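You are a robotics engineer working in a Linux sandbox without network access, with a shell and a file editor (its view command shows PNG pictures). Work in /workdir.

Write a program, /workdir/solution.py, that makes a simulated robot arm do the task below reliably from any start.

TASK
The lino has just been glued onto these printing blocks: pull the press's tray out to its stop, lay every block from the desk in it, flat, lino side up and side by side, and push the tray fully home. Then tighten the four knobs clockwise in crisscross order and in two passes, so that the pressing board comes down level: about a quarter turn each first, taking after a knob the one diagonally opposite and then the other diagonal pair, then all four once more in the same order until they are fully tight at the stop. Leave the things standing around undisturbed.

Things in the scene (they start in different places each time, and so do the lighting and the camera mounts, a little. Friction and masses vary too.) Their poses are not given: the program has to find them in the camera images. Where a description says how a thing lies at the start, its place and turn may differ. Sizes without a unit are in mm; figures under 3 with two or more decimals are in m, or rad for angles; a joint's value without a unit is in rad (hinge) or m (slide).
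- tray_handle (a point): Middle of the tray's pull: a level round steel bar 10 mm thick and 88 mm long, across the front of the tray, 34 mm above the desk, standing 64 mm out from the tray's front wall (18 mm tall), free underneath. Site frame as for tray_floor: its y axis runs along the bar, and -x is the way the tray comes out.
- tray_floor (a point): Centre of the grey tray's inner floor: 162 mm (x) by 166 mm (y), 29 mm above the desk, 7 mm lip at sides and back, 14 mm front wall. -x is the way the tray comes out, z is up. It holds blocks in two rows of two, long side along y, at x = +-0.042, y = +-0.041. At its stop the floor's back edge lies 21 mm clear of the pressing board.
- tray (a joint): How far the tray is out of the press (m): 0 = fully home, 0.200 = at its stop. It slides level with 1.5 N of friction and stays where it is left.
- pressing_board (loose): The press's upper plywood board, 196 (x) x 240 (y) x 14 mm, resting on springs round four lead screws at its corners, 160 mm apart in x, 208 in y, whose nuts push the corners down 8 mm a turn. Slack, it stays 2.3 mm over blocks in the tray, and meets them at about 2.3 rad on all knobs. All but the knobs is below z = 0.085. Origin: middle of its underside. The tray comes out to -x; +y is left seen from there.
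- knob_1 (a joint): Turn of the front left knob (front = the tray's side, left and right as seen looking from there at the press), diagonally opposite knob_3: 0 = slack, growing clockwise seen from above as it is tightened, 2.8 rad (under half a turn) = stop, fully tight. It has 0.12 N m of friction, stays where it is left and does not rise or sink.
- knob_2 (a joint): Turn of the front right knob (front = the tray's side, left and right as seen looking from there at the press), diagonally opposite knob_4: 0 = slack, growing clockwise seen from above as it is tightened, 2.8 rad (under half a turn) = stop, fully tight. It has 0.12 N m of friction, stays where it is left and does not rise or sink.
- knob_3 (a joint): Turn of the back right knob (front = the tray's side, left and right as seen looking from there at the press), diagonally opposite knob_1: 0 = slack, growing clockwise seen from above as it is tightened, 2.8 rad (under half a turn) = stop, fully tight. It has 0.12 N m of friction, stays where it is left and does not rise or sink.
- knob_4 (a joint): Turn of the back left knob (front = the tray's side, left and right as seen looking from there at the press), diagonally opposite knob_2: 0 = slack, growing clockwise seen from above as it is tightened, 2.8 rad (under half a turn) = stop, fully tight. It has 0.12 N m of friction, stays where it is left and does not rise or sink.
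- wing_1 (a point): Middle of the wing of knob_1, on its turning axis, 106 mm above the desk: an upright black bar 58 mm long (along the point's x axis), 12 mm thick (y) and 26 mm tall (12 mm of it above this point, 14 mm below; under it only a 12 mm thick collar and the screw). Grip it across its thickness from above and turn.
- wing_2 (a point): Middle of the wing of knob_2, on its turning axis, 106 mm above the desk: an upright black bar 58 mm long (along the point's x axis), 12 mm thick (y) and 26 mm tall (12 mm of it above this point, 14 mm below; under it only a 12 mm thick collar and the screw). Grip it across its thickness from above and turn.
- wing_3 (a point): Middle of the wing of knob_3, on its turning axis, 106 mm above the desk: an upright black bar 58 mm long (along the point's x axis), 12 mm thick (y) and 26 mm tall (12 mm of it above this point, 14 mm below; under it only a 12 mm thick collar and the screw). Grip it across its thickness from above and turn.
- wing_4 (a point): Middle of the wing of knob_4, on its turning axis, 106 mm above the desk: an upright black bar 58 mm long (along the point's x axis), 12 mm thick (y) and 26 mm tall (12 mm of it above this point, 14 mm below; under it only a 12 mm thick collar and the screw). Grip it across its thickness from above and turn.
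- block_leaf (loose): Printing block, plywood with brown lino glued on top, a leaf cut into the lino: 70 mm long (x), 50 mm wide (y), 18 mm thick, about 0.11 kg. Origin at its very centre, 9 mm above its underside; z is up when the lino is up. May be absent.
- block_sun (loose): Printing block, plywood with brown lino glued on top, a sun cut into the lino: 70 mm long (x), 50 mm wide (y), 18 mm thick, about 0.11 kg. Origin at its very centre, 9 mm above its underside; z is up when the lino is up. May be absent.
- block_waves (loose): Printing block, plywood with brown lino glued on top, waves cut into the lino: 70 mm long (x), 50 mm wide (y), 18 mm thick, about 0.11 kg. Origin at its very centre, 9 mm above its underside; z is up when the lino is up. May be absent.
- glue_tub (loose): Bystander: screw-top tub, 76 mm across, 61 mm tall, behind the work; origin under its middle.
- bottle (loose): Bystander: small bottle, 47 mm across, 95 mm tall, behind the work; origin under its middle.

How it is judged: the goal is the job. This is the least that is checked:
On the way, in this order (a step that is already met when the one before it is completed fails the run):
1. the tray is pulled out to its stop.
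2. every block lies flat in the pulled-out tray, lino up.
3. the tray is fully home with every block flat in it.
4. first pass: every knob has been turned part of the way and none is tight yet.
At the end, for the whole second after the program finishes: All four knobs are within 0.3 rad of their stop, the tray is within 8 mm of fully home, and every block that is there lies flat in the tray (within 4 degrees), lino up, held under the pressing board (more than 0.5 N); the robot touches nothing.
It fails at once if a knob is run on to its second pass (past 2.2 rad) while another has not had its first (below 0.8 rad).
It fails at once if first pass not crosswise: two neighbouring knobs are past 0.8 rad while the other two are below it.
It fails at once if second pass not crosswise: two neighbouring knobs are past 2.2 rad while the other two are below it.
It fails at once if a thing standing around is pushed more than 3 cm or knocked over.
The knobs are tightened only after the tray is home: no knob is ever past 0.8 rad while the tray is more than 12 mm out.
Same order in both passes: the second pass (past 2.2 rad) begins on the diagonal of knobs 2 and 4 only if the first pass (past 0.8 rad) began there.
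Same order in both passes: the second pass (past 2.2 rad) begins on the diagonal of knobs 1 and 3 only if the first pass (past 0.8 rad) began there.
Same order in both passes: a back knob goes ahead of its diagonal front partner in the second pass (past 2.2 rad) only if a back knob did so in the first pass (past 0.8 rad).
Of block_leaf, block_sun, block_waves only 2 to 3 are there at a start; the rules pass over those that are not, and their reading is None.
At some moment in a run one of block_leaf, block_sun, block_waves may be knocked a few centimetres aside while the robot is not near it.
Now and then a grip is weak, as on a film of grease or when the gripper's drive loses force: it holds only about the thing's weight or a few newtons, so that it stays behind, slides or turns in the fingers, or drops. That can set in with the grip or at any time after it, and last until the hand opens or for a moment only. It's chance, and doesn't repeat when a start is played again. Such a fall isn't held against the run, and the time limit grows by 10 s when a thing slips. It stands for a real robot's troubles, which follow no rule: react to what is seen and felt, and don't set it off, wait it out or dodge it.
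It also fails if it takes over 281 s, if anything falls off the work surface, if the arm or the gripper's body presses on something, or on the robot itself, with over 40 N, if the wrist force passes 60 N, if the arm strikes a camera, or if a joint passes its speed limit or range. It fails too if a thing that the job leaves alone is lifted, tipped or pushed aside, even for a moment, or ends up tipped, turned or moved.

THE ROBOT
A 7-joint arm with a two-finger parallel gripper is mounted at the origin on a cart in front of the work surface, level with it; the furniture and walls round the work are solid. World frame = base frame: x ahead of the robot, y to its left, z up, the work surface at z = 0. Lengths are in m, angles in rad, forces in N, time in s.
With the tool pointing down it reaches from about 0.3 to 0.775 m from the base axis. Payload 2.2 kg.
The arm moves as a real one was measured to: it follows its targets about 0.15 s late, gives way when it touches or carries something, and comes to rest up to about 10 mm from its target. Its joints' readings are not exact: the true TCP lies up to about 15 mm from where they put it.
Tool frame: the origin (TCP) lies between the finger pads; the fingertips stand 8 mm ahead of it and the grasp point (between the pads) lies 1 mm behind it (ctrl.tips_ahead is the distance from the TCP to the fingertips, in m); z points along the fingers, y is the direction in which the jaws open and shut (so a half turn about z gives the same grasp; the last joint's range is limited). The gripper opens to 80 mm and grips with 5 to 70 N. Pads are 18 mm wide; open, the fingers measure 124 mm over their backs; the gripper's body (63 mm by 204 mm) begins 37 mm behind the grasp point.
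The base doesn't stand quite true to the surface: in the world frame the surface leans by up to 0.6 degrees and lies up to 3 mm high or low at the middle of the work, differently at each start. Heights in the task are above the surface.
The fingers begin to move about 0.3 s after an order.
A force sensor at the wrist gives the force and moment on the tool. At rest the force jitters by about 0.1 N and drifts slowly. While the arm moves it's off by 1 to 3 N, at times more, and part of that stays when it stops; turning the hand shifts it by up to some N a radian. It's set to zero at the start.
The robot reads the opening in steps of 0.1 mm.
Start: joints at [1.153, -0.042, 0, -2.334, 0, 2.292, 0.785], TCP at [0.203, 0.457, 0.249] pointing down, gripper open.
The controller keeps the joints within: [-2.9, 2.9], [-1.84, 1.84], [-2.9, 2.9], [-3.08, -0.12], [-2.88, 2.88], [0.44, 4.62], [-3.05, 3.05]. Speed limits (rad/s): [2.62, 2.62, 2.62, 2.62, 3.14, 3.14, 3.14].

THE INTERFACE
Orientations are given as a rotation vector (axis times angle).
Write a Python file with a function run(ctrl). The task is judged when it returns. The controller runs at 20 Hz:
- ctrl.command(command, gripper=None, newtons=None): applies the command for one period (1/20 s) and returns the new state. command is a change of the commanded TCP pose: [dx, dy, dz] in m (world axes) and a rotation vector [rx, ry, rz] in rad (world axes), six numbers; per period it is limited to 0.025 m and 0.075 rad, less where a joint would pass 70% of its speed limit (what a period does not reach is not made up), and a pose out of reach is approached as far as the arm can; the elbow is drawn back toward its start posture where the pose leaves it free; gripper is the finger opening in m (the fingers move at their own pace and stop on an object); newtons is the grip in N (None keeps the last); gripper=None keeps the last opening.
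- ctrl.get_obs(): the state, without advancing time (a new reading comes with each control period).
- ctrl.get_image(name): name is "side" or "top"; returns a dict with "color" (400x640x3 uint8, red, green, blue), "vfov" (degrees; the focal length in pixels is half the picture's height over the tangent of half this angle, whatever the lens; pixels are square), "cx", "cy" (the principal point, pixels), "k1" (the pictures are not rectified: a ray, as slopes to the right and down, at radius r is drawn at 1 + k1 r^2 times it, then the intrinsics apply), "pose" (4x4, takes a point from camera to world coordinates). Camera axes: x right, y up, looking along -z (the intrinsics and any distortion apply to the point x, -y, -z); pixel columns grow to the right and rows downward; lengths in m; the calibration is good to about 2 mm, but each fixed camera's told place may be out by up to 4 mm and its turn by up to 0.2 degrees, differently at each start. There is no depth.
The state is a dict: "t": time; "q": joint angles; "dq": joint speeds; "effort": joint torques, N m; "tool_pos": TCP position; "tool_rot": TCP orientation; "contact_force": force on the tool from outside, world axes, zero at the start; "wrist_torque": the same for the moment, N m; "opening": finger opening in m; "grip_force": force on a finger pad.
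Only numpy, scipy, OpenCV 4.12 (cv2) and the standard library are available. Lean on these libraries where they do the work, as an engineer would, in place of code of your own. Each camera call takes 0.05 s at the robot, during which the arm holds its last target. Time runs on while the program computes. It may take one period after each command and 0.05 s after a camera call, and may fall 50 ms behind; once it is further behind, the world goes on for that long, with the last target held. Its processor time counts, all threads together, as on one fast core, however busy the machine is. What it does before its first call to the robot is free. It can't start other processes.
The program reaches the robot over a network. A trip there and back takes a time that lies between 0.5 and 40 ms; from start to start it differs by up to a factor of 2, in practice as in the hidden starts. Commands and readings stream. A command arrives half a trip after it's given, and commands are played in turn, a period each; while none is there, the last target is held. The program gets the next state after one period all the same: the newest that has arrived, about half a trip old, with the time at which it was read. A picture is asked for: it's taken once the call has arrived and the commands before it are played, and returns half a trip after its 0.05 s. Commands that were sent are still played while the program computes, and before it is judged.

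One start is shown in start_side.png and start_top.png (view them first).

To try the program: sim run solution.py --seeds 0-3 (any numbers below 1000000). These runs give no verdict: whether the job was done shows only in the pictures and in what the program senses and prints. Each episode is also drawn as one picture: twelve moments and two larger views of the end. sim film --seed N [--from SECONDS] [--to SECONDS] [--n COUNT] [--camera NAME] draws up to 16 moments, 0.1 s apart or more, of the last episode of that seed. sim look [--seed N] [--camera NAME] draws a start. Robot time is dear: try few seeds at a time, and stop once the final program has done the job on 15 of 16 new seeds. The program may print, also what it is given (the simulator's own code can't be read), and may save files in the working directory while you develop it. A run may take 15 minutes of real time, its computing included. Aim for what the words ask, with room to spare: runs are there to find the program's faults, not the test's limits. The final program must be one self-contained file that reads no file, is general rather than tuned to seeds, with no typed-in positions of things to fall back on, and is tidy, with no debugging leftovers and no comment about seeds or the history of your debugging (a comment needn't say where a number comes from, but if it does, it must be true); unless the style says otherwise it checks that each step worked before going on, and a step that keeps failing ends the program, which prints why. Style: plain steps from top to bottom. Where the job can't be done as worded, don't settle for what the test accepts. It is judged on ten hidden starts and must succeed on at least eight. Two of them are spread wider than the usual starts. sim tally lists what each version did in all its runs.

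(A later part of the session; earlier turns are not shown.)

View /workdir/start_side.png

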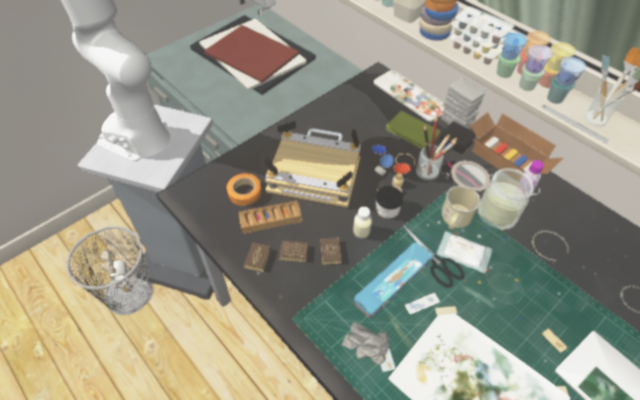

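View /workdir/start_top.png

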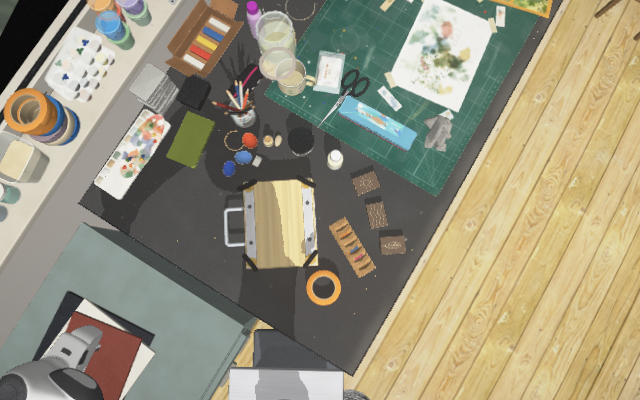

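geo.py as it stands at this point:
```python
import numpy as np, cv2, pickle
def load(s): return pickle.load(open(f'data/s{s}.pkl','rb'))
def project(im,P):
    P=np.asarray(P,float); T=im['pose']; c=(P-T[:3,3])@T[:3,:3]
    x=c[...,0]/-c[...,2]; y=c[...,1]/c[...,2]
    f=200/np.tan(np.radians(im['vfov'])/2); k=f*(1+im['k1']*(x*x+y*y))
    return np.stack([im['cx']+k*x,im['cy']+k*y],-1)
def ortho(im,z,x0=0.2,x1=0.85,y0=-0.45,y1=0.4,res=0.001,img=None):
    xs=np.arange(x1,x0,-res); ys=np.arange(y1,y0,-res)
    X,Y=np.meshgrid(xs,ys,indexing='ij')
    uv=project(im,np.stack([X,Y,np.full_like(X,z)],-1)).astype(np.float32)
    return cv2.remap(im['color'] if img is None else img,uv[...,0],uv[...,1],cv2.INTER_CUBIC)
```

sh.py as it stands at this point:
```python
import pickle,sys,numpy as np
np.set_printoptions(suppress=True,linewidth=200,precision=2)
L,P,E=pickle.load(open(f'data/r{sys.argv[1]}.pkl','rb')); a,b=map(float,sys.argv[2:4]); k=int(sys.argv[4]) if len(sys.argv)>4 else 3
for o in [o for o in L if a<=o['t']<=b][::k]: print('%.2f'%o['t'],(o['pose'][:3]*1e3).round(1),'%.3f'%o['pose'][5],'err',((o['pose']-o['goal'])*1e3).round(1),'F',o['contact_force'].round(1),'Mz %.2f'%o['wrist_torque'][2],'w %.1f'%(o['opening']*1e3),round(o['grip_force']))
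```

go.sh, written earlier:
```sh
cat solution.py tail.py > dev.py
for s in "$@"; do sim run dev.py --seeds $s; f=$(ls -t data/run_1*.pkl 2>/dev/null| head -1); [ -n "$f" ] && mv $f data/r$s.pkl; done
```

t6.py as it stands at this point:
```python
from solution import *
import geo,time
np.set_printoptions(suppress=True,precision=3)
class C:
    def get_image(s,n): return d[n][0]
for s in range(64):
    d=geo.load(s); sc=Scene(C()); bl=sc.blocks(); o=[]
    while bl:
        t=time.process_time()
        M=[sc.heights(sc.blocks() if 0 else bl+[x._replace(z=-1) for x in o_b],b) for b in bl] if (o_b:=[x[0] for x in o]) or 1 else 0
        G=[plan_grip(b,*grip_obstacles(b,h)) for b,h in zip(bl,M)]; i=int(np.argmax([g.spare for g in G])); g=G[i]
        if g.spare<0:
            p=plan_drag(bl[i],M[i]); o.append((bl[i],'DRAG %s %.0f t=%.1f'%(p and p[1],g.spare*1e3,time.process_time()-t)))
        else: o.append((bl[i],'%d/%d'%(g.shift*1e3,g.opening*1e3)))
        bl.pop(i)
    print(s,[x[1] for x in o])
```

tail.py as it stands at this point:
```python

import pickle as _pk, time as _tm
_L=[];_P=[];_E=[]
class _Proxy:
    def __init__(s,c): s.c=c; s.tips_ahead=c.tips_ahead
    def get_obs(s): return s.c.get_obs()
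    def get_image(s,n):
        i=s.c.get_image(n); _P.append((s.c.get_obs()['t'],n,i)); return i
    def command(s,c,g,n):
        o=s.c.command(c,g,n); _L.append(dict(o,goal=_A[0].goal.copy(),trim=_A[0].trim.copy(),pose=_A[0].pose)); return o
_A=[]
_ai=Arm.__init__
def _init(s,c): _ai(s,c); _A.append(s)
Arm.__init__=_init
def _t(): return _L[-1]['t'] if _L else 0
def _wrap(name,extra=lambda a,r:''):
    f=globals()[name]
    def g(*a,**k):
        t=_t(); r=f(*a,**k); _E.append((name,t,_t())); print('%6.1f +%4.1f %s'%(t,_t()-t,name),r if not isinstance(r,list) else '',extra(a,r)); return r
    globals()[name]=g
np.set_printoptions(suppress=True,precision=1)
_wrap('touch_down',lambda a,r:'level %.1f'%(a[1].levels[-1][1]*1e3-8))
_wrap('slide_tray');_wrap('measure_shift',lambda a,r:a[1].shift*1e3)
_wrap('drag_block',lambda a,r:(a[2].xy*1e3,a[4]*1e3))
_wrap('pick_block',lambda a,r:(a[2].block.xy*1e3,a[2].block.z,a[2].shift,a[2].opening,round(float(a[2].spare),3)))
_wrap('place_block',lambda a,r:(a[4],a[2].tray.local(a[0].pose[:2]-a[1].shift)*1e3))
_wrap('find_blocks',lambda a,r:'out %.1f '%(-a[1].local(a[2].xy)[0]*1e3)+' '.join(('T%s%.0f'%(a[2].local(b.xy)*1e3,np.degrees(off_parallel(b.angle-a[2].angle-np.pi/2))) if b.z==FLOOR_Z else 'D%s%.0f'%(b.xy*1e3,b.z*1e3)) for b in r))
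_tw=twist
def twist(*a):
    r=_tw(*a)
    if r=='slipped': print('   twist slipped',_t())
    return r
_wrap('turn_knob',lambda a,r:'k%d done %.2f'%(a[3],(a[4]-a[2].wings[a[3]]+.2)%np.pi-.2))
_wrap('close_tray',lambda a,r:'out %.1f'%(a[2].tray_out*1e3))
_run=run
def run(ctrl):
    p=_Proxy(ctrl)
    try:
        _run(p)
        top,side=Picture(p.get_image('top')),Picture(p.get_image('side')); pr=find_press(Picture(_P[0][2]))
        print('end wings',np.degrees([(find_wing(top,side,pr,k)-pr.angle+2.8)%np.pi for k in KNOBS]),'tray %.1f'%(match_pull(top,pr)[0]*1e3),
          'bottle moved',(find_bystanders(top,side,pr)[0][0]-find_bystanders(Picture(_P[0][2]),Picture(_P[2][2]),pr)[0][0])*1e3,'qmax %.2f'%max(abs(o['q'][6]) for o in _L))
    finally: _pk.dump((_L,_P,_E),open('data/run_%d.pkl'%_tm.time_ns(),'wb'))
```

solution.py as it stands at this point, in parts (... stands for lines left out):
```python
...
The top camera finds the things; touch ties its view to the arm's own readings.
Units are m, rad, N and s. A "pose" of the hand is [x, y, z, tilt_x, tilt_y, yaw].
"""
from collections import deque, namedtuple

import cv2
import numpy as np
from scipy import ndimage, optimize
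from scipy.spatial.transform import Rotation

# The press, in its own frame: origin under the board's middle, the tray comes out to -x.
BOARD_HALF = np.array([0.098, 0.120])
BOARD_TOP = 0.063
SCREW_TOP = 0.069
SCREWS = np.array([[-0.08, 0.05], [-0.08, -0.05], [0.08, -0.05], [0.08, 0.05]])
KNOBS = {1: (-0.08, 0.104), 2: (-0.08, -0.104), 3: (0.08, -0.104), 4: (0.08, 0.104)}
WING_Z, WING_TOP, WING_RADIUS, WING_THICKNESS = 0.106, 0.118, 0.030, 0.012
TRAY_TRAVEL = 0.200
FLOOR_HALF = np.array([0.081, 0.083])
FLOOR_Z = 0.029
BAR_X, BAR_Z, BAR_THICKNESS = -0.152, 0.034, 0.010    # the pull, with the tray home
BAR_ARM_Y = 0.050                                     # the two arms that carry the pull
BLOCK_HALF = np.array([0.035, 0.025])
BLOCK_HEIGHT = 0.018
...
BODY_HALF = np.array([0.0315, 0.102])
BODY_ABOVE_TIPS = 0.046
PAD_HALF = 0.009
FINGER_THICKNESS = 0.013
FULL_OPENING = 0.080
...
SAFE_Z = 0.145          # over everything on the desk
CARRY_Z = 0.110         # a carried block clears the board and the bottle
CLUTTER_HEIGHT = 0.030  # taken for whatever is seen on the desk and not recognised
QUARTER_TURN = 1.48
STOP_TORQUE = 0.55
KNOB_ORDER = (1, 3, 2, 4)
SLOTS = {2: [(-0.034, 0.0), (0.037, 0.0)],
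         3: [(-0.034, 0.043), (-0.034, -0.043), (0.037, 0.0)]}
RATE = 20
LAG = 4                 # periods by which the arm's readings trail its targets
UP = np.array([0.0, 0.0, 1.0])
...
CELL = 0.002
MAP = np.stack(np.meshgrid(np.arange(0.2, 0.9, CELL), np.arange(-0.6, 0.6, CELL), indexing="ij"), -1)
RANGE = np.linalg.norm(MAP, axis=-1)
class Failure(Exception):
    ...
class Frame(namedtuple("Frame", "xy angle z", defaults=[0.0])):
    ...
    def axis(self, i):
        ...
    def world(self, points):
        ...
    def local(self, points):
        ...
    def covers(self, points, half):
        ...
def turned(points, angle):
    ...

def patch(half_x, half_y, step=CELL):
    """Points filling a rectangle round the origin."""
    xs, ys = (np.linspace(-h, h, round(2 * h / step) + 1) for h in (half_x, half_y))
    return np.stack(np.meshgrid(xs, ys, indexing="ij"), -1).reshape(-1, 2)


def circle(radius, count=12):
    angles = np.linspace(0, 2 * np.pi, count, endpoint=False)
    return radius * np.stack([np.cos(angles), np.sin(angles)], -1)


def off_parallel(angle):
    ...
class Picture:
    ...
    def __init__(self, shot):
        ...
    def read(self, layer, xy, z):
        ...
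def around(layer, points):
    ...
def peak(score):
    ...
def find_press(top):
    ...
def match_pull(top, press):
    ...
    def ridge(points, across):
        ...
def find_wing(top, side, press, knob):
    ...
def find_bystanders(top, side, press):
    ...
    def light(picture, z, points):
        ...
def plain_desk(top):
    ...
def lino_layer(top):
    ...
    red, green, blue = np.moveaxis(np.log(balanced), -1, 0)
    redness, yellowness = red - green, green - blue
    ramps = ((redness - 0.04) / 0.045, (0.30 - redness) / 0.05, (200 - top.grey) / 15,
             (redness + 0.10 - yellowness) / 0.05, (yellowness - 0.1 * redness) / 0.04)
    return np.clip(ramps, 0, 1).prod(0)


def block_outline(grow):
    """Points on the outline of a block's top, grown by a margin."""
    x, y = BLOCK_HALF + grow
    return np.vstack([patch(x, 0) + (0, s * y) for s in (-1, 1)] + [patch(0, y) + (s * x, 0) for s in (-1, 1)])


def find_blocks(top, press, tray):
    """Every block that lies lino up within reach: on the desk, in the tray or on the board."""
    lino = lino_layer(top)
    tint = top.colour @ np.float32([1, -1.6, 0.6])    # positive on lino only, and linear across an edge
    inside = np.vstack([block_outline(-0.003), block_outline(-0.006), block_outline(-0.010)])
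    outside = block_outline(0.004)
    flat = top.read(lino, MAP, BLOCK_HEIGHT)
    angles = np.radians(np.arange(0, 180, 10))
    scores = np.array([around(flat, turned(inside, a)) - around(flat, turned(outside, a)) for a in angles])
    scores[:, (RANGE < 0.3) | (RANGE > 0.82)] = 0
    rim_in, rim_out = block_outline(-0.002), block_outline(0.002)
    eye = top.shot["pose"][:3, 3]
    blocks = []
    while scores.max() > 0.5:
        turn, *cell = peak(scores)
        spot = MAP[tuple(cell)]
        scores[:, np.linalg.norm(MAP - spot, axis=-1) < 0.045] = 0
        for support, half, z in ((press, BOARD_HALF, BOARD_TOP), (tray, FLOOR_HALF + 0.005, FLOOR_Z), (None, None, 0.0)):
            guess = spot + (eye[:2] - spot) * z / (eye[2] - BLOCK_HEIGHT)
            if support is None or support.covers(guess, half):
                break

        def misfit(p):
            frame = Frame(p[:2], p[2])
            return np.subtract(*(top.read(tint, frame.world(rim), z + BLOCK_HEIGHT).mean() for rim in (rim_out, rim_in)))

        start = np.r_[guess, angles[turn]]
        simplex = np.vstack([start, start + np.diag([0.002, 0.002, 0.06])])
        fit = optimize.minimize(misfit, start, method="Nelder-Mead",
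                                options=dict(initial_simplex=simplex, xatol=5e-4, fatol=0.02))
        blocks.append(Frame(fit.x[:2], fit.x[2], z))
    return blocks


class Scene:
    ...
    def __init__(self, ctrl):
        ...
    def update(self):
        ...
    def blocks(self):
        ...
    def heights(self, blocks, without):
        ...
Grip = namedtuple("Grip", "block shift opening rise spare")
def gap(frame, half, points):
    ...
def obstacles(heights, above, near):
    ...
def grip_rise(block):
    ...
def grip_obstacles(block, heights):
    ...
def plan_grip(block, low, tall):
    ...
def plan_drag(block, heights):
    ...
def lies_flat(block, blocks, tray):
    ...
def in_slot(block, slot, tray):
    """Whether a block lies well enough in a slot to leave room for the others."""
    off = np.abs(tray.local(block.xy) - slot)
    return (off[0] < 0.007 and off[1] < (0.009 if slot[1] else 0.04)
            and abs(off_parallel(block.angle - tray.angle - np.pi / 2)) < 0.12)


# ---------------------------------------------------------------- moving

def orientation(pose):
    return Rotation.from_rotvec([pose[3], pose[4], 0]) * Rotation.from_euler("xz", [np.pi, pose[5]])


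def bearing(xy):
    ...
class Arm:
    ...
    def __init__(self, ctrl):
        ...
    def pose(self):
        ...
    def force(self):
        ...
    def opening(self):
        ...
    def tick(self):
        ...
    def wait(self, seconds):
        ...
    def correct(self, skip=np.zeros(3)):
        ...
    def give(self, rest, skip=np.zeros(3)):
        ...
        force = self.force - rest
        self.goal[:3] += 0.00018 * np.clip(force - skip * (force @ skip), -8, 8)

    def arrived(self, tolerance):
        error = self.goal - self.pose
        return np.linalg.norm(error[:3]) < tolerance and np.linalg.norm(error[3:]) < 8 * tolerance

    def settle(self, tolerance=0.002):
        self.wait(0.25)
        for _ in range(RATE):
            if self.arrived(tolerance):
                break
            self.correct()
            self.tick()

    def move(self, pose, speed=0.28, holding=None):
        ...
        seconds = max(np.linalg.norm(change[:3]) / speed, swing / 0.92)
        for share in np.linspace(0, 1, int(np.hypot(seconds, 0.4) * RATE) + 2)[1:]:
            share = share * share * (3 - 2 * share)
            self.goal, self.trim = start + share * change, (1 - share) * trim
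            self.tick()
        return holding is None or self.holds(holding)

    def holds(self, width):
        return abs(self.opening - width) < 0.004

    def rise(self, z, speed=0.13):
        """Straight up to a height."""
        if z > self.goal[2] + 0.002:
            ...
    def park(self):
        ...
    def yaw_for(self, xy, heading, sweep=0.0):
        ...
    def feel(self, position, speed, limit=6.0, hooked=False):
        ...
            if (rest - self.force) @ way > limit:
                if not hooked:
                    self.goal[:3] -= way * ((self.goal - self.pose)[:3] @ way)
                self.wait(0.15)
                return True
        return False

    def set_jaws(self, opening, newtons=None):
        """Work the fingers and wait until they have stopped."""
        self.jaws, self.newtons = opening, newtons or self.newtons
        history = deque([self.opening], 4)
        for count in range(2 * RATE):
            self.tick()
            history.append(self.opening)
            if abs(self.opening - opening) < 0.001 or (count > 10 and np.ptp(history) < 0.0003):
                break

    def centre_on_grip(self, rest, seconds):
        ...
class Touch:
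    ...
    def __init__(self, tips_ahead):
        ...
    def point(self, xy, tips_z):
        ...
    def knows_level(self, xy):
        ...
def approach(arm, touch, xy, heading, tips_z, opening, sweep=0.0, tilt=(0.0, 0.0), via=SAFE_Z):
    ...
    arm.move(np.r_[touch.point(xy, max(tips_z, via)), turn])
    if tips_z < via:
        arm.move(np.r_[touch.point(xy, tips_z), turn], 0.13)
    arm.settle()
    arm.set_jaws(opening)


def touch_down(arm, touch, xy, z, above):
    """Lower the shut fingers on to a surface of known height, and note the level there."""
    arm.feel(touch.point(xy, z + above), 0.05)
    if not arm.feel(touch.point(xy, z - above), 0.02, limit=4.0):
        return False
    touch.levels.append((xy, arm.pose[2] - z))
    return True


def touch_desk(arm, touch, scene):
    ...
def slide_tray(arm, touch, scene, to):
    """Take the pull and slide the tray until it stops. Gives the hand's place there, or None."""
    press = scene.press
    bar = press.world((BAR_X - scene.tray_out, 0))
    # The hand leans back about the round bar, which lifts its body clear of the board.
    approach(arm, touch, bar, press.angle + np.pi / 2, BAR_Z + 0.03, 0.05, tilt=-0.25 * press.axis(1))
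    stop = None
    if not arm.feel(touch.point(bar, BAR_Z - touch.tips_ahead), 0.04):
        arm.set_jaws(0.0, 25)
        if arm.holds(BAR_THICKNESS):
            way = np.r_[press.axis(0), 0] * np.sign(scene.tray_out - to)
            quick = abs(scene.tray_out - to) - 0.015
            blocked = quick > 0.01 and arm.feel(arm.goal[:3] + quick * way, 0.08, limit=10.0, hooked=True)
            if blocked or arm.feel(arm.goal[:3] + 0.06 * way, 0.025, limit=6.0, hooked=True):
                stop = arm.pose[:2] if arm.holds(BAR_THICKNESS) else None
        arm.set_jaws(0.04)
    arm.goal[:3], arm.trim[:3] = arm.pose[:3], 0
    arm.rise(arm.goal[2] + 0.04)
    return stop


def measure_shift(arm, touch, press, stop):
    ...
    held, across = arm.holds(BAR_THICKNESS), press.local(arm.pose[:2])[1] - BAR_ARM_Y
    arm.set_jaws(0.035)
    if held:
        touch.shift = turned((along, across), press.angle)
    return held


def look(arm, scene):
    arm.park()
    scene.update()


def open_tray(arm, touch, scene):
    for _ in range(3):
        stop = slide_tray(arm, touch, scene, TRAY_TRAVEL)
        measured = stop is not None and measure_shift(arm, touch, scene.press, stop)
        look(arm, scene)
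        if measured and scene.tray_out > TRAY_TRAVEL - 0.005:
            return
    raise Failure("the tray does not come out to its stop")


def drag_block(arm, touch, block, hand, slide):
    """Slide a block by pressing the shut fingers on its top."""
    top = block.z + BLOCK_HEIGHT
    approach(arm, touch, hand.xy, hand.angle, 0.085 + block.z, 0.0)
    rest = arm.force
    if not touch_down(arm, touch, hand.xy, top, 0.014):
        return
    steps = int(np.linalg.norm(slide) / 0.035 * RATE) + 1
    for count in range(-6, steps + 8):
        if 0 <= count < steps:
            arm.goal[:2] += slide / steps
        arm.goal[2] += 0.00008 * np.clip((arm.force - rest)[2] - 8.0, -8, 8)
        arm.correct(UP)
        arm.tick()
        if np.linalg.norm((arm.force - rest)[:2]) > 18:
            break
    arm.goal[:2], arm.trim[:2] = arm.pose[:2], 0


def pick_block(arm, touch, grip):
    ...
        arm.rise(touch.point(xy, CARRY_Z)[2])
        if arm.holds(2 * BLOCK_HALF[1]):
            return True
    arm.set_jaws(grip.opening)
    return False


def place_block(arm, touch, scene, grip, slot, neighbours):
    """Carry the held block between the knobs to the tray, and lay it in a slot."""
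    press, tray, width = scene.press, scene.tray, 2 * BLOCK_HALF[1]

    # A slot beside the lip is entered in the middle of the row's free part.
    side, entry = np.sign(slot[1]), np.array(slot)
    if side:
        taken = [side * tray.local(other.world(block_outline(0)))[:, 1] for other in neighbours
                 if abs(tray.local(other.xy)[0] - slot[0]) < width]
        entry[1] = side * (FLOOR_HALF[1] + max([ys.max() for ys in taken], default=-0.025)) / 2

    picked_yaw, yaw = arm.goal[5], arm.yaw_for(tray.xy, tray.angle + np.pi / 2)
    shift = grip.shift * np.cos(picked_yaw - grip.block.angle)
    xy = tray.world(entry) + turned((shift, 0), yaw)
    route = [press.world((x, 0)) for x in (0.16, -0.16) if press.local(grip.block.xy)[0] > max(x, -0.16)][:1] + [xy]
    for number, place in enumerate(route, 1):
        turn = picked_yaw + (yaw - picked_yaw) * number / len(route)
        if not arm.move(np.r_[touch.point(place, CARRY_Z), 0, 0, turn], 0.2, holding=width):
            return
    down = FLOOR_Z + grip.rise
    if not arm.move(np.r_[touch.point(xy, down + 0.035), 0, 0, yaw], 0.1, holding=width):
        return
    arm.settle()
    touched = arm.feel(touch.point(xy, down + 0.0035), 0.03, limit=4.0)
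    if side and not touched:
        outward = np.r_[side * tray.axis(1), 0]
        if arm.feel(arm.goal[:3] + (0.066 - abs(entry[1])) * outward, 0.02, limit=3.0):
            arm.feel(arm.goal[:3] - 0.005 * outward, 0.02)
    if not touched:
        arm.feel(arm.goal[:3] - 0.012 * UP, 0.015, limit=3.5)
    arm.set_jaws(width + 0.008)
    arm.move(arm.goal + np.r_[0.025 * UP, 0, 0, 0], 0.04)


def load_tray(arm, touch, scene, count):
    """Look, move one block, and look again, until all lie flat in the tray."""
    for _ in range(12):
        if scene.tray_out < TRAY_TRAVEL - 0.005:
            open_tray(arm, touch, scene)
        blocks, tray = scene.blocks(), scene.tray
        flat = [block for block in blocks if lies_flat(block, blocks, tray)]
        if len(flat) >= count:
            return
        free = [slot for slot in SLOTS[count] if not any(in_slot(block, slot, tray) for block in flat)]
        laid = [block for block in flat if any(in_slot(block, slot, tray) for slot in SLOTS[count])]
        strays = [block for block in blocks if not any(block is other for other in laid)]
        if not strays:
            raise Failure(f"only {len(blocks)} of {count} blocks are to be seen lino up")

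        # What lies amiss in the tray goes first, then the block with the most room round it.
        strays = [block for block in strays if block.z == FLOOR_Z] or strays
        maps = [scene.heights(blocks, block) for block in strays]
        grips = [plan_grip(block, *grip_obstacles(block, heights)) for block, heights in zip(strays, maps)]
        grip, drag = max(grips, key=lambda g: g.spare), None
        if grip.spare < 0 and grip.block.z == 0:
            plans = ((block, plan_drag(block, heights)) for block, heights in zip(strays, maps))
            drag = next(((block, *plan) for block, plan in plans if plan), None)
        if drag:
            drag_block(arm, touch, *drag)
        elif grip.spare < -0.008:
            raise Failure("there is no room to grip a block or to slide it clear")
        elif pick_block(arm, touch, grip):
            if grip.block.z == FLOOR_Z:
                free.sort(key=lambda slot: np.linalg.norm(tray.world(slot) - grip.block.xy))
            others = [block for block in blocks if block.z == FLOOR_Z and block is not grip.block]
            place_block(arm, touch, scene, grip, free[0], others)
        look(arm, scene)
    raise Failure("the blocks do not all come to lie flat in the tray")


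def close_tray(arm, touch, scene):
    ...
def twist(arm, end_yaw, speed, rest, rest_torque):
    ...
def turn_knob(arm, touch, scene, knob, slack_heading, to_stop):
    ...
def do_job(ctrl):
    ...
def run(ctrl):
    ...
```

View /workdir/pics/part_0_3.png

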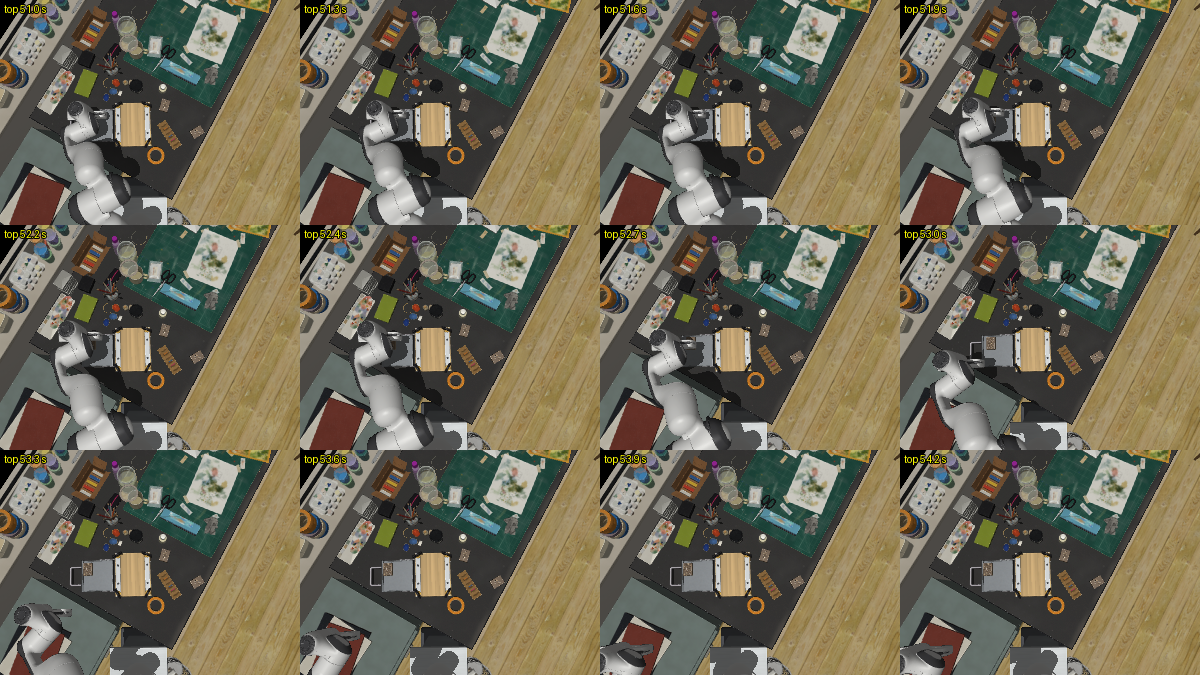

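```bash
cd /workdir; python3 - <<'E'
s=open('solution.py').read()
def rep(a,b,new):
    global s
    i=s.index(a); j=s.index(b,i); s=s[:i]+new+s[j:]
def sub(a,b):
    global s
    assert s.count(a)==1,(a,s.count(a)); s=s.replace(a,b)
sub("from scipy import ndimage, optimize\n","from scipy import ndimage, optimize, sparse\nfrom scipy.sparse.csgraph import dijkstra\n")
rep('def block_outline','def find_blocks','')
sub('def circle(','''def outline(half, step=CELL):
    """Points on the edge of a rectangle round the origin."""
    x, y = half
    return np.vstack([patch(x, 0, step) + (0, s * y) for s in (-1, 1)] + [patch(0, y, step) + (s * x, 0) for s in (-1, 1)])


def circle(''')
sub("np.vstack([block_outline(-0.003), block_outline(-0.006), block_outline(-0.010)])","np.vstack([outline(BLOCK_HALF - inset) for inset in (0.003, 0.006, 0.010)])")
sub("block_outline(0.004)","outline(BLOCK_HALF + 0.004)")
sub("block_outline(-0.002), block_outline(0.002)","outline(BLOCK_HALF - 0.002), outline(BLOCK_HALF + 0.002)")
sub("other.world(block_outline(0))","other.world(outline(BLOCK_HALF))")
rep('def gap(','# ---------------------------------------------------------------- moving','''class Room:
    """The free room round a block, for the block itself and for the hand."""

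    def __init__(self, block, heights):
        self.block, self.heights = block, heights
        self.rise = 0.008 if block.z > 0 else 0.005    # of the fingertips; in the tray they stay over the lip
        self.low = self.distances(self.rise)
        self.tall = self.distances(self.rise + BODY_ABOVE_TIPS - 0.006)

    def distances(self, level):
        """Each map cell's distance from what stands higher than a level over the block's underside."""
        solid = (self.heights > self.block.z + level).astype(np.uint8)
        outside, inside = (cv2.distanceTransform(mask, cv2.DIST_L2, 5) for mask in (1 - solid, solid))
        return CELL * (outside - inside + solid - 0.5)

    @staticmethod
    def gap(distances, places, heading, half):
        """The gap round a rectangle at each of some places; negative where it overlaps something."""
        points = turned(np.vstack([outline(half, 0.008), patch(0, half[1], 0.02)]), heading)
        cells = np.round((np.asarray(places)[..., None, :] + points - MAP[0, 0]) / CELL).astype(int)
        return distances.take(np.ravel_multi_index((cells[..., 0], cells[..., 1]), distances.shape, "clip")).min(-1)

    def spare(self, places, opening):
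        """The room beyond a safe margin for a grip across the block's width at each of some places."""
        body = self.gap(self.tall, places, self.block.angle, BODY_HALF)
        fingers = self.gap(self.low, places, self.block.angle, (PAD_HALF, opening / 2 + FINGER_THICKNESS))
        margins = (0.004, 0.0) if self.block.z == FLOOR_Z else (0.009, 0.004)
        return np.minimum(body - margins[0], fingers - margins[1])

    def best_grip(self):
        """Safe if possible, and then as central and as wide open as may be."""
        openings = (0.068, 0.060) if self.block.z == FLOOR_Z else (FULL_OPENING, 0.072, 0.064)
        grips = [Grip(self.block, shift, opening, self.rise, float(self.spare(self.block.world((shift, 0)), opening)))
                 for shift in (0, -0.007, 0.007, -0.014, 0.014) for opening in openings]
        return max(grips, key=lambda g: (g.spare > 0, min(g.spare, 0.004) + 0.1 * g.opening - 0.15 * abs(g.shift)))

    def drag_path(self, target=None):
        """The hand's [x, y, yaw] for sliding the block by its top to a target, or else to where it
        can be gripped: the shortest path that keeps clear of things. None if there is none."""
        block, step, turns = self.block, 0.007, 24
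        slides = patch(22 * step, 22 * step, step).reshape(45, 45, 2)
        places, yaws = block.xy + slides, np.arange(turns) * np.pi / turns
        sliding = self.gap(self.distances(0.0065), places, block.angle, BLOCK_HALF)
        sliding[np.linalg.norm(places, axis=-1) > max(0.76, np.linalg.norm(block.xy) + 0.001)] = -1
        if target is None:
            goals = self.spare(places, 0.068) > (0.001 if block.z == FLOOR_Z else 0.006)
        else:
            goals = np.linalg.norm(places - target, axis=-1) < 0.72 * step
        over = self.distances(BLOCK_HEIGHT + BODY_ABOVE_TIPS - 0.008)
        nodes = np.arange(turns * 45 * 45).reshape(turns, 45, 45)

        for spot in block.world([(0, 0), (0.016, 0), (-0.016, 0), (0, 0.012), (0, -0.012)]):
            body = np.array([self.gap(over, spot + slides, yaw, BODY_HALF) for yaw in yaws])
            toll = 1 + 20 * np.exp(-np.maximum(body, 0) / 0.005) + 10 * np.exp(-np.maximum(sliding, 0) / 0.004)
            free = (body > 0.005) & (sliding > min(0.002, sliding[22, 22] - 0.001))
            free[:, [0, -1], :] = free[:, :, [0, -1]] = False
            edges = []
            for move in ((1, 0, 0), (0, 1, 0), (0, 0, 1), (0, 1, 1), (0, 1, -1)):
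                to = np.roll(nodes, move, (0, 1, 2))
                both = free & free.take(to)
                edges.append((np.linalg.norm(move) * (toll + toll.take(to))[both], nodes[both], to[both]))
            costs, tails, heads = (np.concatenate(part) for part in zip(*edges))
            graph = sparse.csr_matrix((costs, (tails, heads)), shape=(nodes.size,) * 2)
            distance, previous, _ = dijkstra(graph, False, nodes[:, 22, 22], True, min_only=True)
            distance[~(goals & free).ravel()] = np.inf
            if np.isfinite(distance.min()):
                chain = [distance.argmin()]
                while previous[chain[-1]] >= 0:
                    chain.append(previous[chain[-1]])
                turn, i, j = np.unravel_index(chain[::-1], nodes.shape)
                return np.c_[spot + slides[i, j], np.unwrap(yaws[turn], period=np.pi)]
        return None


def lies_flat(block, blocks, tray):
    """Whether a block is wholly on the tray's floor, neither on the lip nor on another block."""
    edge = block.world(outline(BLOCK_HALF - 0.0012))
    return (block.z == FLOOR_Z and tray.covers(edge, FLOOR_HALF).all()
            and not any(other.covers(edge, BLOCK_HALF - 0.001).any() for other in blocks if other is not block))


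def in_slot(block, slot, tray):
    """Whether a block keeps to a slot's part of the tray, and so leaves room for the others."""
    edge = tray.local(block.world(outline(BLOCK_HALF)))
    along, across = (np.sign(slot) * edge).min(0)
    return along > 0.003 and across >= 0


''')
rep('    def settle(','    def holds(','''    def settle(self):
        self.wait(0.25)
        for _ in range(RATE):
            if self.arrived(0.004):
                break
            self.correct()
            self.tick()

    def slack(self, climb):
        """The trim that takes up the joints' friction for a move straight up or down."""
        outward = self.goal[:2] / np.linalg.norm(self.goal[:2])
        return np.sign(climb) * np.r_[-0.005 * outward, 0.003, turned(0.014 * outward, np.pi / 2), 0]

    def move(self, pose, speed=0.28):
        """A smooth move through free space."""
        start, change = self.goal.copy(), pose - self.goal
        upright = np.linalg.norm(change[:2]) < 0.2 * abs(change[2])
        trims = (self.slack(change[2]),) * 2 if upright else (self.trim, np.zeros(6))
        swing = max(np.linalg.norm(change[3:]), abs(change[5] - bearing(pose) + bearing(start)))
        seconds = max(np.linalg.norm(change[:3]) / speed, swing / 0.92)
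        for share in np.linspace(0, 1, int(np.hypot(seconds, 0.4) * RATE) + 2)[1:]:
            share = share * share * (3 - 2 * share)
            self.goal, self.trim = start + share * change, (1 - share) * trims[0] + share * trims[1]
            self.tick()

''')
rep('    def feel(','    def set_jaws(','''    def feel(self, position, speed, limit=6.0, slow_for=np.inf, hooked=False):
        """Go straight to a position, the last stretch at a slow speed; True if a force against
        the move stopped it. A hand that is hooked to a guided thing yields sideways."""
        way = position - self.goal[:3]
        left = np.linalg.norm(way)
        way /= left
        if way[2] < -0.9 and self.trim[2] > -0.0015:
            self.trim = self.slack(-1)
        rest, pace, waited = self.force, 0.0, 0
        while waited < (LAG + 2 if hooked else 16):
            pace = min(pace + 0.02, np.clip(speed + 4 * (left - slow_for), speed, 0.09 if hooked else 0.065))
            stride = min(pace / RATE, left)
            self.goal[:3] += stride * way
            left -= stride
            waited += left <= 0
            if waited > LAG and self.arrived(0.0012):
                break
            if hooked:
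                self.give(rest, way)
            else:
                self.correct(way if waited < LAG + 2 else np.zeros(3))
            self.tick()
            if (rest - self.force) @ way > limit + (3 if pace > 1.5 * speed else 0):
                if not hooked:
                    self.goal[:3] -= way * ((self.goal - self.pose)[:3] @ way)
                self.wait(0.15)
                return True
        return False

''')
sub('''    arm.feel(touch.point(xy, z + above), 0.05)
    if not arm.feel(touch.point(xy, z - above), 0.02, limit=4.0):
        return False
''','''    target = touch.point(xy, z - doubt)
    if not arm.feel(target, 0.022, limit=4.0, slow_for=2 * doubt) or arm.pose[2] > target[2] + 2 * doubt:
        return False
''')
sub("xy, z, above):","xy, z, doubt):")
rep("            quick = abs(","                stop = arm.pose",'''            end = arm.goal[:3] + (abs(scene.tray_out - to) + 0.045) * way
            if arm.feel(end, 0.03, limit=6.5, slow_for=0.055, hooked=True):
''')
rep('def drag_block','def place_block','''def drag_block(arm, touch, block, path):
    """Slide a block along a path by pressing the shut fingers on its top."""
    start = path[0, :2]
    approach(arm, touch, start, path[0, 2], block.z + 0.085, 0.0, sweep=path[-1, 2] - path[0, 2])
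    rest = arm.force
    if not touch_down(arm, touch, start, block.z + BLOCK_HEIGHT, 0.014):
        return
    poses = np.pad(path, ((1, 2), (0, 0)), "edge")
    poses = ndimage.zoom(poses, (4, 1), order=1)
    for change in np.diff(ndimage.uniform_filter1d(poses, 5, axis=0), axis=0):
        arm.goal[[0, 1, 5]] += change
        arm.goal[2] += 0.00008 * np.clip((arm.force - rest)[2] - 7.0, -8, 8)
        arm.correct(UP)
        arm.tick()
        if np.linalg.norm((arm.force - rest)[:2]) > 14:
            break
    arm.goal[:3] = arm.pose[:3]
    arm.rise(arm.goal[2] + 0.06, 0.07)


def pick_block(arm, touch, grip):
    """Grip a block across its width and lift it. False if it is not in the hand then."""
    block = grip.block
    xy = block.world((grip.shift, 0))
    if touch.knows_level(xy):
        approach(arm, touch, xy, block.angle, block.z + 0.08, grip.opening)
    else:
        approach(arm, touch, xy, block.angle, block.z + 0.08, 0.0)
        if not touch_down(arm, touch, xy, block.z + BLOCK_HEIGHT, 0.014):
            return False
        arm.jaws = grip.opening
        arm.rise(arm.goal[2] + 0.014)
        arm.set_jaws(grip.opening)
    held = False
    if not arm.feel(touch.point(xy, block.z + grip.rise), 0.035, limit=5.0, slow_for=0.018):
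        arm.set_jaws(0.0, 45)
        held = arm.holds(2 * BLOCK_HALF[1])
        if not held:
            arm.set_jaws(grip.opening)
    arm.rise(touch.point(xy, CARRY_Z)[2], 0.08)
    return held and arm.holds(2 * BLOCK_HALF[1])


''')
rep("    route = [press","    if side and not",'''    behind = press.local(grip.block.xy)[0] > BOARD_HALF[0]
    route = [press.world((0.16, 0)), xy] if behind else [xy]
    for number, place in enumerate(route, 1):
        turn = picked_yaw + (yaw - picked_yaw) * number / len(route)
        arm.move(np.r_[touch.point(place, CARRY_Z), 0, 0, turn], 0.22)
        if not arm.holds(width):
            return
    arm.settle()
    touched = arm.feel(touch.point(xy, FLOOR_Z + grip.rise + 0.0035), 0.03, limit=4.0, slow_for=0.025)
    if not arm.holds(width):
        return
''')
sub("    arm.move(arm.goal + np.r_[0.025 * UP, 0, 0, 0], 0.04)\n","    arm.rise(arm.goal[2] + 0.025, 0.06)\n")
rep("        maps = [scene","        look(arm, scene)\n    raise Failure(\"the blocks",'''        rooms = [Room(block, scene.heights(blocks, block)) for block in strays]
        grip, room = max(((room.best_grip(), room) for room in rooms), key=lambda pair: pair[0].spare)
        block, path = grip.block, None
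        if block.z == FLOOR_Z:
            free.sort(key=lambda slot: np.linalg.norm(tray.world(slot) - block.xy))
            if in_slot(block._replace(xy=tray.world(free[0])), free[0], tray) and any(block is other for other in flat):
                path = room.drag_path(tray.world(free[0]))
        if path is None and grip.spare <= 0:
            block, path = next(((room.block, path) for room in rooms if (path := room.drag_path()) is not None), (block, None))

        if path is not None:
            drag_block(arm, touch, block, path)
        elif grip.spare < -0.008:
            raise Failure("there is no room to grip a block or to slide it clear")
        elif pick_block(arm, touch, grip):
            place_block(arm, touch, scene, grip, free[0], [b for b in blocks if b.z == FLOOR_Z and b is not block])
''')
open('solution.py','w').write(s)
E
sed -i "s/(a\[2\].xy\*1e3,a\[4\]\*1e3)/(a[2].xy*1e3,(a[3][0,:2]-a[2].xy)*1e3,(a[3][-1]-a[3][0])*1e3,len(a[3]))/" tail.py
cat > t6.py <<'E'
from solution import *
import geo,time
np.set_printoptions(suppress=True,precision=0)
class C:
    def get_image(s,n): return d[n][0]
for s in range(64):
    d=geo.load(s); sc=Scene(C()); bl=sc.blocks(); gone=[]
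    while bl:
        t=time.process_time()
        R=[Room(b,np.maximum(0,sc.heights(bl+gone,b))) for b in bl]
        G=[r.best_grip() for r in R]; i=int(np.argmax([g.spare for g in G])); g=G[i]
        if g.spare<=0:
            p=R[i].drag_path()
            print(s,'%.0f t=%.1f'%(g.spare*1e3,time.process_time()-t),None if p is None else ((p[0,:2]-bl[i].xy)*1e3,(p[-1]-p[0])*1e3,len(p),round(1e3*min(Room.gap(R[i].distances(.056),q[:2],q[2],BODY_HALF) for q in p))))
        gone.append(bl.pop(i)._replace(z=-1))
E
python3 t6.py; bash go.sh 3
```

```text
1 -6 t=0.6 None
2 -12 t=0.3 (array([0., 0.]), array([-21., -28.,   0.]), 5, 7)
3 -14 t=0.3 (array([0., 0.]), array([-35., -49.,   0.]), 8, 6)
5 -19 t=0.3 (array([0., 0.]), array([  0., -49.,   0.]), 8, 19)
6 -38 t=0.2 (array([0., 0.]), array([-70., -70., 262.]), 15, 15)
9 -12 t=0.3 (array([0., 0.]), array([  0., -35.,   0.]), 6, 11)
11 -20 t=0.3 (array([0., 0.]), array([  0., -63.,   0.]), 10, 28)
17 -1 t=0.3 (array([0., 0.]), array([ 0., 14.,  0.]), 3, 131)
18 -10 t=0.4 (array([0., 0.]), array([-14., -28.,   0.]), 5, 54)
18 -28 t=0.3 (array([0., 0.]), array([-84., -49.,   0.]), 13, 17)
21 -24 t=0.3 (array([0., 0.]), array([-35., -28.,   0.]), 6, 46)
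25 -4 t=0.3 (array([0., 0.]), array([-14., -14.,   0.]), 3, 59)
27 -10 t=0.3 (array([0., 0.]), array([-14., -14.,   0.]), 3, 41)
31 -4 t=0.3 (array([0., 0.]), array([ 14., -14.,   0.]), 3, 53)
33 -21 t=0.3 (array([0., 0.]), array([-63., -56., 262.]), 13, 5)
34 -10 t=0.4 (array([-10., -12.]), array([  0., -28.,   0.]), 5, 11)
35 -41 t=0.3 (array([0., 0.]), array([-77., -70., 654.]), 18, 19)
36 -19 t=0.2 (array([0., 0.]), array([-42., -42.,   0.]), 7, 29)
39 -21 t=0.2 (array([0., 0.]), array([-35., -42.,   0.]), 7, 31)
44 -18 t=0.2 (array([0., 0.]), array([49.,  7.,  0.]), 8, 29)
46 -14 t=0.2 (array([0., 0.]), array([  7., -21.,   0.]), 4, 53)
49 -4 t=0.4 (array([0., 0.]), array([  0., -28.,   0.]), 5, 35)
49 -46 t=0.2 (array([0., 0.]), array([-28., -63., 393.]), 13, 6)
52 -6 t=0.2 (array([0., 0.]), array([  7., -28.,   0.]), 5, 17)
57 -10 t=0.2 (array([0., 0.]), array([-35., -35.,   0.]), 6, 11)
60 -7 t=0.4 (array([0., 0.]), array([14., 14.,  0.]), 3, 135)
60 -18 t=0.6 None
61 -21 t=0.2 (array([0., 0.]), array([-14., -70.,   0.]), 11, 29)
62 -8 t=0.2 (array([0., 0.]), array([-28.,   0.,   0.]), 5, 57)
seed 3: ran (139.66 s, 5.17 s of it while the program computed)
  peaks (forces smoothed over 0.04 s; joint_speed as a share of its limit): {'wrist_N': 13.6, 'joint_speed': 0.49}
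  printed:
       0.0 + 0.0 find_blocks  out 15.0 D[ 507.5 -340. ]0 D[ 662.8 -159.3]0 D[ 587.3 -307.6]0
       3.0 + 1.8 touch_down True level 5.0
       4.7 + 9.4 slide_tray [0.5 0.4] 
      14.2 + 5.5 measure_shift True [7.7 4.3]
      22.4 + 0.0 find_blocks  out 201.0 D[ 507.7 -339.8]0 D[ 662.9 -159.4]0 D[ 587.4 -307.6]0
      27.7 + 1.9 touch_down True level 5.0
      22.4 +11.5 pick_block True (array([ 587.4, -307.6]), 0.0, 0, 0.08, 0.003)
      34.0 + 9.8 place_block None ((-0.034, 0.043), array([-34.9,  49.9]))
      46.4 + 0.0 find_blocks  out 201.0 D[ 662.8 -159.5]0 D[ 507.6 -339.8]0 T[-52.7  36.8]-1
      46.4 + 8.7 pick_block True (array([ 507.6, -339.8]), 0.0, 0, 0.064, 0.005)
      55.1 + 9.1 place_block None ((-0.034, -0.043), array([-34.9, -38.3]))
      66.7 + 0.0 find_blocks  out 201.0 T[-33.3 -43.5]-1 D[ 662.9 -159.4]0 T[-52.3  36.7]-2
      71.4 + 1.9 touch_down True level 6.5
      66.7 + 9.8 drag_block None (array([ 662.9, -159.4]), array([0., 0.]), array([-35., -49.,   0.]), 8)
      80.2 + 0.0 find_blocks  out 200.5 T[-34.1 -43.5]-0 D[ 625.6 -205.1]0 T[-53.1  36.7]-2
      80.2 + 8.8 pick_block True (array([ 625.6, -205.1]), 0.0, 0, 0.08, 0.009)
      89.0 + 6.5 place_block None ((0.037, 0.0), array([36.8,  3.2]))
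      98.2 + 0.0 find_blocks  out 201.0 T[-33.5 -43.7]-1 T[36.3 -3. ]-1 T[-52.7  36.7]-2
      98.2 + 9.1 slide_tray [0.6 0.2] 
      98.2 +11.8 close_tray False out 11.0
     110.0 + 9.2 slide_tray [0.6 0.4] 
     119.1 + 5.8 measure_shift True [7.6 3.8]
     127.7 + 0.0 find_blocks  out 201.0 T[-34.2 -43.5]-2 T[35.8 -3.2]-2 T[-52.8  36.8]-1
     127.7 + 7.4 slide_tray [0.6 0.4] 
     127.7 + 9.8 close_tray False out 171.5
    Stopped: the tray does not go fully home.
    end wings [  3.4 100.9  37.9 139.9] tray 171.5 bottle moved [0. 0.] qmax 2.44
seed 3 drawn, picture: /workdir/pics/film_70_3.png
1 run
```

```bash
cd /workdir; python3 sh.py 3 101.5 107 3; echo; python3 sh.py 3 131 135 3
```

```text
101.52 [553.5 379.7  74.2] 3.154 err [-0.1  1.5  8.2 14.3  8.5 -5. ] F [ 0.5 -0.   0.8] Mz 0.00 w 50.0 0
101.67 [552.  378.2  68.6] 3.156 err [-1.6  0.   8.5  5.4 11.7 -3.3] F [-0.7 -0.   0. ] Mz -0.01 w 50.0 0
101.82 [551.4 377.3  61.4] 3.159 err [-2.2 -1.   7.3 -0.5 10.8  0.4] F [0.  0.3 0.1] Mz 0.00 w 50.0 0
101.97 [551.8 377.   55.4] 3.163 err [-1.8 -1.3  7.4 -2.2  6.5  4.3] F [ 0.5 -0.4  0.6] Mz 0.01 w 50.0 0
102.12 [552.8 377.2  50. ] 3.166 err [-0.9 -1.   8.  -1.8  2.2  6.9] F [ 0.2 -0.1 -0.9] Mz -0.00 w 50.0 0
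102.27 [553.5 377.5  44.2] 3.167 err [-0.1 -0.7  5.2 -1.7 -0.7  8.3] F [0.1 0.5 0.3] Mz 0.00 w 50.0 0
102.42 [554.1 377.9  38.9] 3.166 err [ 0.5 -0.3 -0.2 -2.2 -3.2  7. ] F [-0.2  0.4 -0. ] Mz -0.01 w 50.0 0
102.57 [555.  378.6  38.1] 3.164 err [ 1.4  0.3 -0.9 -2.5 -6.1  5.2] F [-0.   0.3  0.4] Mz -0.00 w 50.0 0
102.72 [555.7 379.   38.9] 3.164 err [ 2.1  0.8 -0.2 -2.2 -8.4  5.1] F [-0.2  0.2  0.1] Mz 0.00 w 48.4 0
102.87 [555.8 378.9  38.9] 3.164 err [ 2.2  0.7 -0.1 -2.9 -9.   5.3] F [-0.3  0.1  0.2] Mz -0.00 w 35.1 0
103.02 [555.9 378.9  39. ] 3.165 err [ 2.3  0.6 -0.  -3.6 -9.6  5.5] F [-0.4  0.3  0.1] Mz 0.00 w 20.2 0
103.17 [556.8 376.4  39.2] 3.163 err [ 3.2 -1.9  0.1 -9.4 -9.9  3.6] F [-3.  -7.2  6.1] Mz -0.07 w 9.5 25
103.32 [556.8 376.   39.3] 3.162 err [  3.2  -2.3   0.2 -11.5 -10.4   3.4] F [-4.  -4.6  3.2] Mz -0.26 w 9.5 25
103.47 [556.8 375.9  39.3] 3.162 err [  3.1   3.7   0.1 -11.5 -10.4   3.3] F [-4.2 -3.4  3.7] Mz -0.27 w 9.5 25
103.62 [556.8 375.6  39.2] 3.162 err [  3.2  16.4  -0.6 -11.9 -10.3   3.1] F [-5.3  2.2  6.3] Mz -0.32 w 9.5 25
103.77 [557.  372.8  39.1] 3.160 err [  4.   27.1  -2.5 -15.2  -9.8   0.5] F [-6.5  4.1  6.6] Mz -0.33 w 9.5 25
103.92 [557.1 361.   39. ] 3.150 err [  5.2  28.8  -3.9 -24.1 -10.9  -9.2] F [-5.6  3.5  4.6] Mz -0.17 w 9.5 25
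104.07 [557.2 346.6  38.9] 3.145 err [  6.2  27.9  -4.9 -26.3 -12.7 -14.5] F [-4.4  2.3  3.9] Mz -0.07 w 9.5 25
104.22 [557.4 332.4  38.8] 3.143 err [  6.   27.2  -5.3 -24.1 -12.9 -16. ] F [-2.9  1.8  3.3] Mz 0.00 w 9.5 25
104.37 [557.5 318.7  38.7] 3.142 err [  5.5  27.   -5.2 -21.5 -12.6 -17. ] F [-4.6  1.7  2.2] Mz 0.00 w 9.5 25
104.52 [557.7 305.1  38.5] 3.142 err [  5.5  26.9  -4.9 -20.6 -11.6 -17.5] F [-3.9  0.9  2.3] Mz 0.02 w 9.5 25
104.67 [557.8 291.5  38.4] 3.142 err [  5.5  26.8  -4.8 -20.7 -11.4 -17.5] F [-4.7  1.9  1.7] Mz 0.01 w 9.5 25
104.82 [558.  277.9  38.2] 3.142 err [  5.7  26.7  -4.8 -20.8 -11.5 -17.4] F [-4.7  3.4  3.3] Mz 0.01 w 9.5 25
104.97 [558.1 264.2  38.1] 3.142 err [  5.8  26.5  -5.1 -20.9 -11.9 -17.2] F [-3.4  3.1  3.8] Mz 0.03 w 9.5 25
105.12 [558.3 250.5  38. ] 3.142 err [  5.4  26.3  -5.3 -20.9 -12.4 -17.1] F [-2.4  2.8  2.9] Mz 0.03 w 9.5 25
105.27 [558.5 236.8  37.8] 3.142 err [  4.6  26.1  -5.3 -21.  -12.1 -17.1] F [-3.3  3.1  3.2] Mz 0.01 w 9.5 25
105.42 [558.6 223.2  37.7] 3.142 err [  4.4  25.8  -5.2 -21.2 -11.1 -17.3] F [-4.4  2.9  3.6] Mz -0.02 w 9.5 25
105.57 [558.8 209.6  37.6] 3.142 err [  4.4  20.9  -5.2 -21.4 -10.1 -17.5] F [-3.9  1.5  2.8] Mz -0.01 w 9.5 25
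105.72 [558.9 198.   37.5] 3.142 err [  4.5  14.1  -5.1 -20.8 -10.3 -17.3] F [-4.   1.2  2.5] Mz 0.03 w 9.5 25
105.87 [558.9 192.2  37.5] 3.143 err [  4.3  12.7  -4.8 -19.1 -11.7 -16.3] F [-3.4  1.8  2. ] Mz 0.04 w 9.5 25
106.02 [559.  189.   37.4] 3.144 err [  4.2  11.1  -4.6 -18.5 -12.8 -15.4] F [-3.6  2.3  3.3] Mz 0.02 w 9.5 25
106.17 [559.  185.9  37.4] 3.144 err [  4.2   7.9  -4.7 -18.6 -12.7 -15.4] F [-3.9  1.4  2.9] Mz 0.02 w 9.5 25
106.32 [559.  185.2  37.4] 3.144 err [  4.2   7.3  -4.7 -18.7 -13.  -14.8] F [-3.7  1.6  3. ] Mz 0.02 w 9.5 25
106.47 [559.2 185.2  37.5] 3.145 err [  4.4   7.3  -4.6 -18.5 -13.8 -14.6] F [-0.4  0.4  0. ] Mz 0.01 w 14.9 0
106.62 [561.1 183.4  37.8] 3.143 err [  6.3   5.5  -4.2 -16.2 -18.8 -16.5] F [-0.3 -0.  -0.1] Mz 0.00 w 29.4 0
106.77 [561.6 182.8  37.9] 3.142 err [  6.8   4.9  -4.2 -15.8 -19.8 -17.1] F [-0.2  0.2 -0.1] Mz 0.00 w 39.3 0
106.92 [561.6 182.8  37.9] 3.142 err [  0.   -0.   -7.3 -16.  -20.  -16.7] F [-0.3  0.1  0.4] Mz 0.02 w 40.0 0

131.03 [551.  376.2  73. ] 0.025 err [-2.5 -1.6 -4.1 -3.1  5.5  7.9] F [ 0.6 -0.5 -0.7] Mz 0.00 w 50.0 0
131.18 [553.  377.9  74.6] 0.025 err [-0.5  0.2 -1.4  1.8  2.2  7.3] F [ 0.9 -0.1 -0.1] Mz 0.01 w 50.0 0
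131.32 [553.4 378.6  75.1] 0.024 err [-0.1  0.8  5.   4.4  1.9  6.1] F [ 0.1 -0.  -0. ] Mz 0.00 w 50.0 0
131.47 [552.7 378.1  72.8] 0.020 err [-0.8  0.3  8.8  3.   4.1  2.6] F [1.1 0.1 0. ] Mz 0.00 w 50.0 0
131.62 [551.7 376.9  66.5] 0.017 err [-1.8 -0.9  8.4 -1.3  5.8 -0.4] F [ 0.1 -0.  -0.1] Mz 0.00 w 50.0 0
131.78 [551.6 376.4  59.5] 0.016 err [-1.9 -1.3  7.5 -2.6  3.4 -1.1] F [ 0.7 -0.1  0.1] Mz 0.00 w 50.0 0
131.93 [552.1 376.7  53.9] 0.017 err [-1.4 -1.   7.8 -2.   0.5 -0.6] F [ 0.6  0.1 -0.4] Mz -0.00 w 50.0 0
132.07 [552.9 377.3  48.4] 0.017 err [-0.6 -0.5  8.3 -0.9 -0.9 -0.1] F [ 0.4  0.3 -0.3] Mz 0.02 w 50.0 0
132.22 [553.4 377.6  42.4] 0.018 err [-0.1 -0.2  3.3 -0.4 -1.   0.1] F [0.3 0.1 0.1] Mz 0.00 w 50.0 0
132.38 [554.1 377.9  38.2] 0.018 err [ 0.6  0.2 -0.9 -0.4 -1.1  0.3] F [ 0.2 -0.1 -0.3] Mz 0.01 w 50.0 0
132.53 [555.  378.7  38.4] 0.018 err [ 1.5  0.9 -0.6  1.1 -2.6  0.4] F [ 0.3  0.  -0. ] Mz 0.01 w 50.0 0
132.68 [555.4 379.   38.8] 0.018 err [ 1.9  1.2 -0.3  1.8 -3.3  0.5] F [ 0.4  0.  -0.2] Mz -0.00 w 44.6 0
132.82 [555.3 379.   38.7] 0.018 err [ 1.8  1.2 -0.4  1.8 -3.3  0.5] F [ 0.5  0.1 -0.1] Mz 0.00 w 30.2 0
132.97 [555.3 378.9  38.6] 0.018 err [ 1.8  1.2 -0.4  1.7 -3.2  0.5] F [ -1.9 -11.9   5.6] Mz 0.08 w 15.2 7
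133.12 [555.9 375.9  38.8] 0.016 err [ 2.4 -1.9 -0.3 -5.2 -1.  -1. ] F [-6.3 -5.4  8. ] Mz -0.31 w 9.5 25
133.28 [555.9 375.9  38.8] 0.016 err [ 2.4 -0.9 -0.2 -5.4 -1.3 -1.5] F [-6.  -5.5  7.7] Mz -0.32 w 9.5 25
133.43 [556.  375.8  38.8] 0.016 err [ 2.2  8.  -0.2 -5.4 -1.3 -1.6] F [-7.2 -3.7  8.2] Mz -0.40 w 9.5 25
133.57 [556.  375.4  38.7] 0.015 err [ 2.3 21.1 -0.2 -5.4 -0.9 -2.3] F [-6.  3.  8.] Mz -0.35 w 9.5 25
133.72 [556.2 369.6  38.6] 0.008 err [ 2.1 28.8 -0.4 -7.7  2.9 -9.6] F [-7.7  4.2  6.9] Mz -0.29 w 9.5 25
133.88 [556.4 355.6  38.5] -0.004 err [  2.3  14.8  -0.5 -11.7   7.5 -21.5] F [-6.4  0.7  6.6] Mz -0.18 w 9.5 25
134.03 [556.4 346.6  38.4] -0.006 err [  2.3   5.9  -0.6 -10.9   7.9 -23.8] F [-4.8  0.2  6.1] Mz -0.05 w 9.5 25
134.18 [556.4 346.3  38.4] -0.003 err [  2.3   5.5  -0.6 -10.1   4.7 -20.5] F [-5.1  0.1  6.6] Mz -0.11 w 9.5 25
134.32 [557.5 346.1  38. ] -0.001 err [  3.5   5.4  -1.   -7.   -0.4 -18.7] F [0.3 0.7 0.1] Mz 0.02 w 19.6 0
134.47 [559.2 344.   37. ] -0.002 err [  5.1   3.3  -2.   -3.8  -5.  -19.8] F [ 0.3  0.4 -0.2] Mz 0.01 w 34.3 0
134.62 [559.4 344.1  36.9] -0.002 err [  0.    0.   -0.9  -3.   -6.  -19.4] F [0.  0.4 0.1] Mz 0.01 w 39.8 0
134.78 [559.2 344.3  36.9] -0.001 err [ -0.2   0.2 -12.1  -2.9  -5.8 -18.7] F [-0.1  0.1 -0.8] Mz -0.01 w 40.0 0
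134.93 [559.5 345.2  39.8] 0.000 err [  0.1   1.2 -25.2  -1.1  -6.6 -17.4] F [-0.8 -0.2 -1.2] Mz 0.01 w 40.0 0
```

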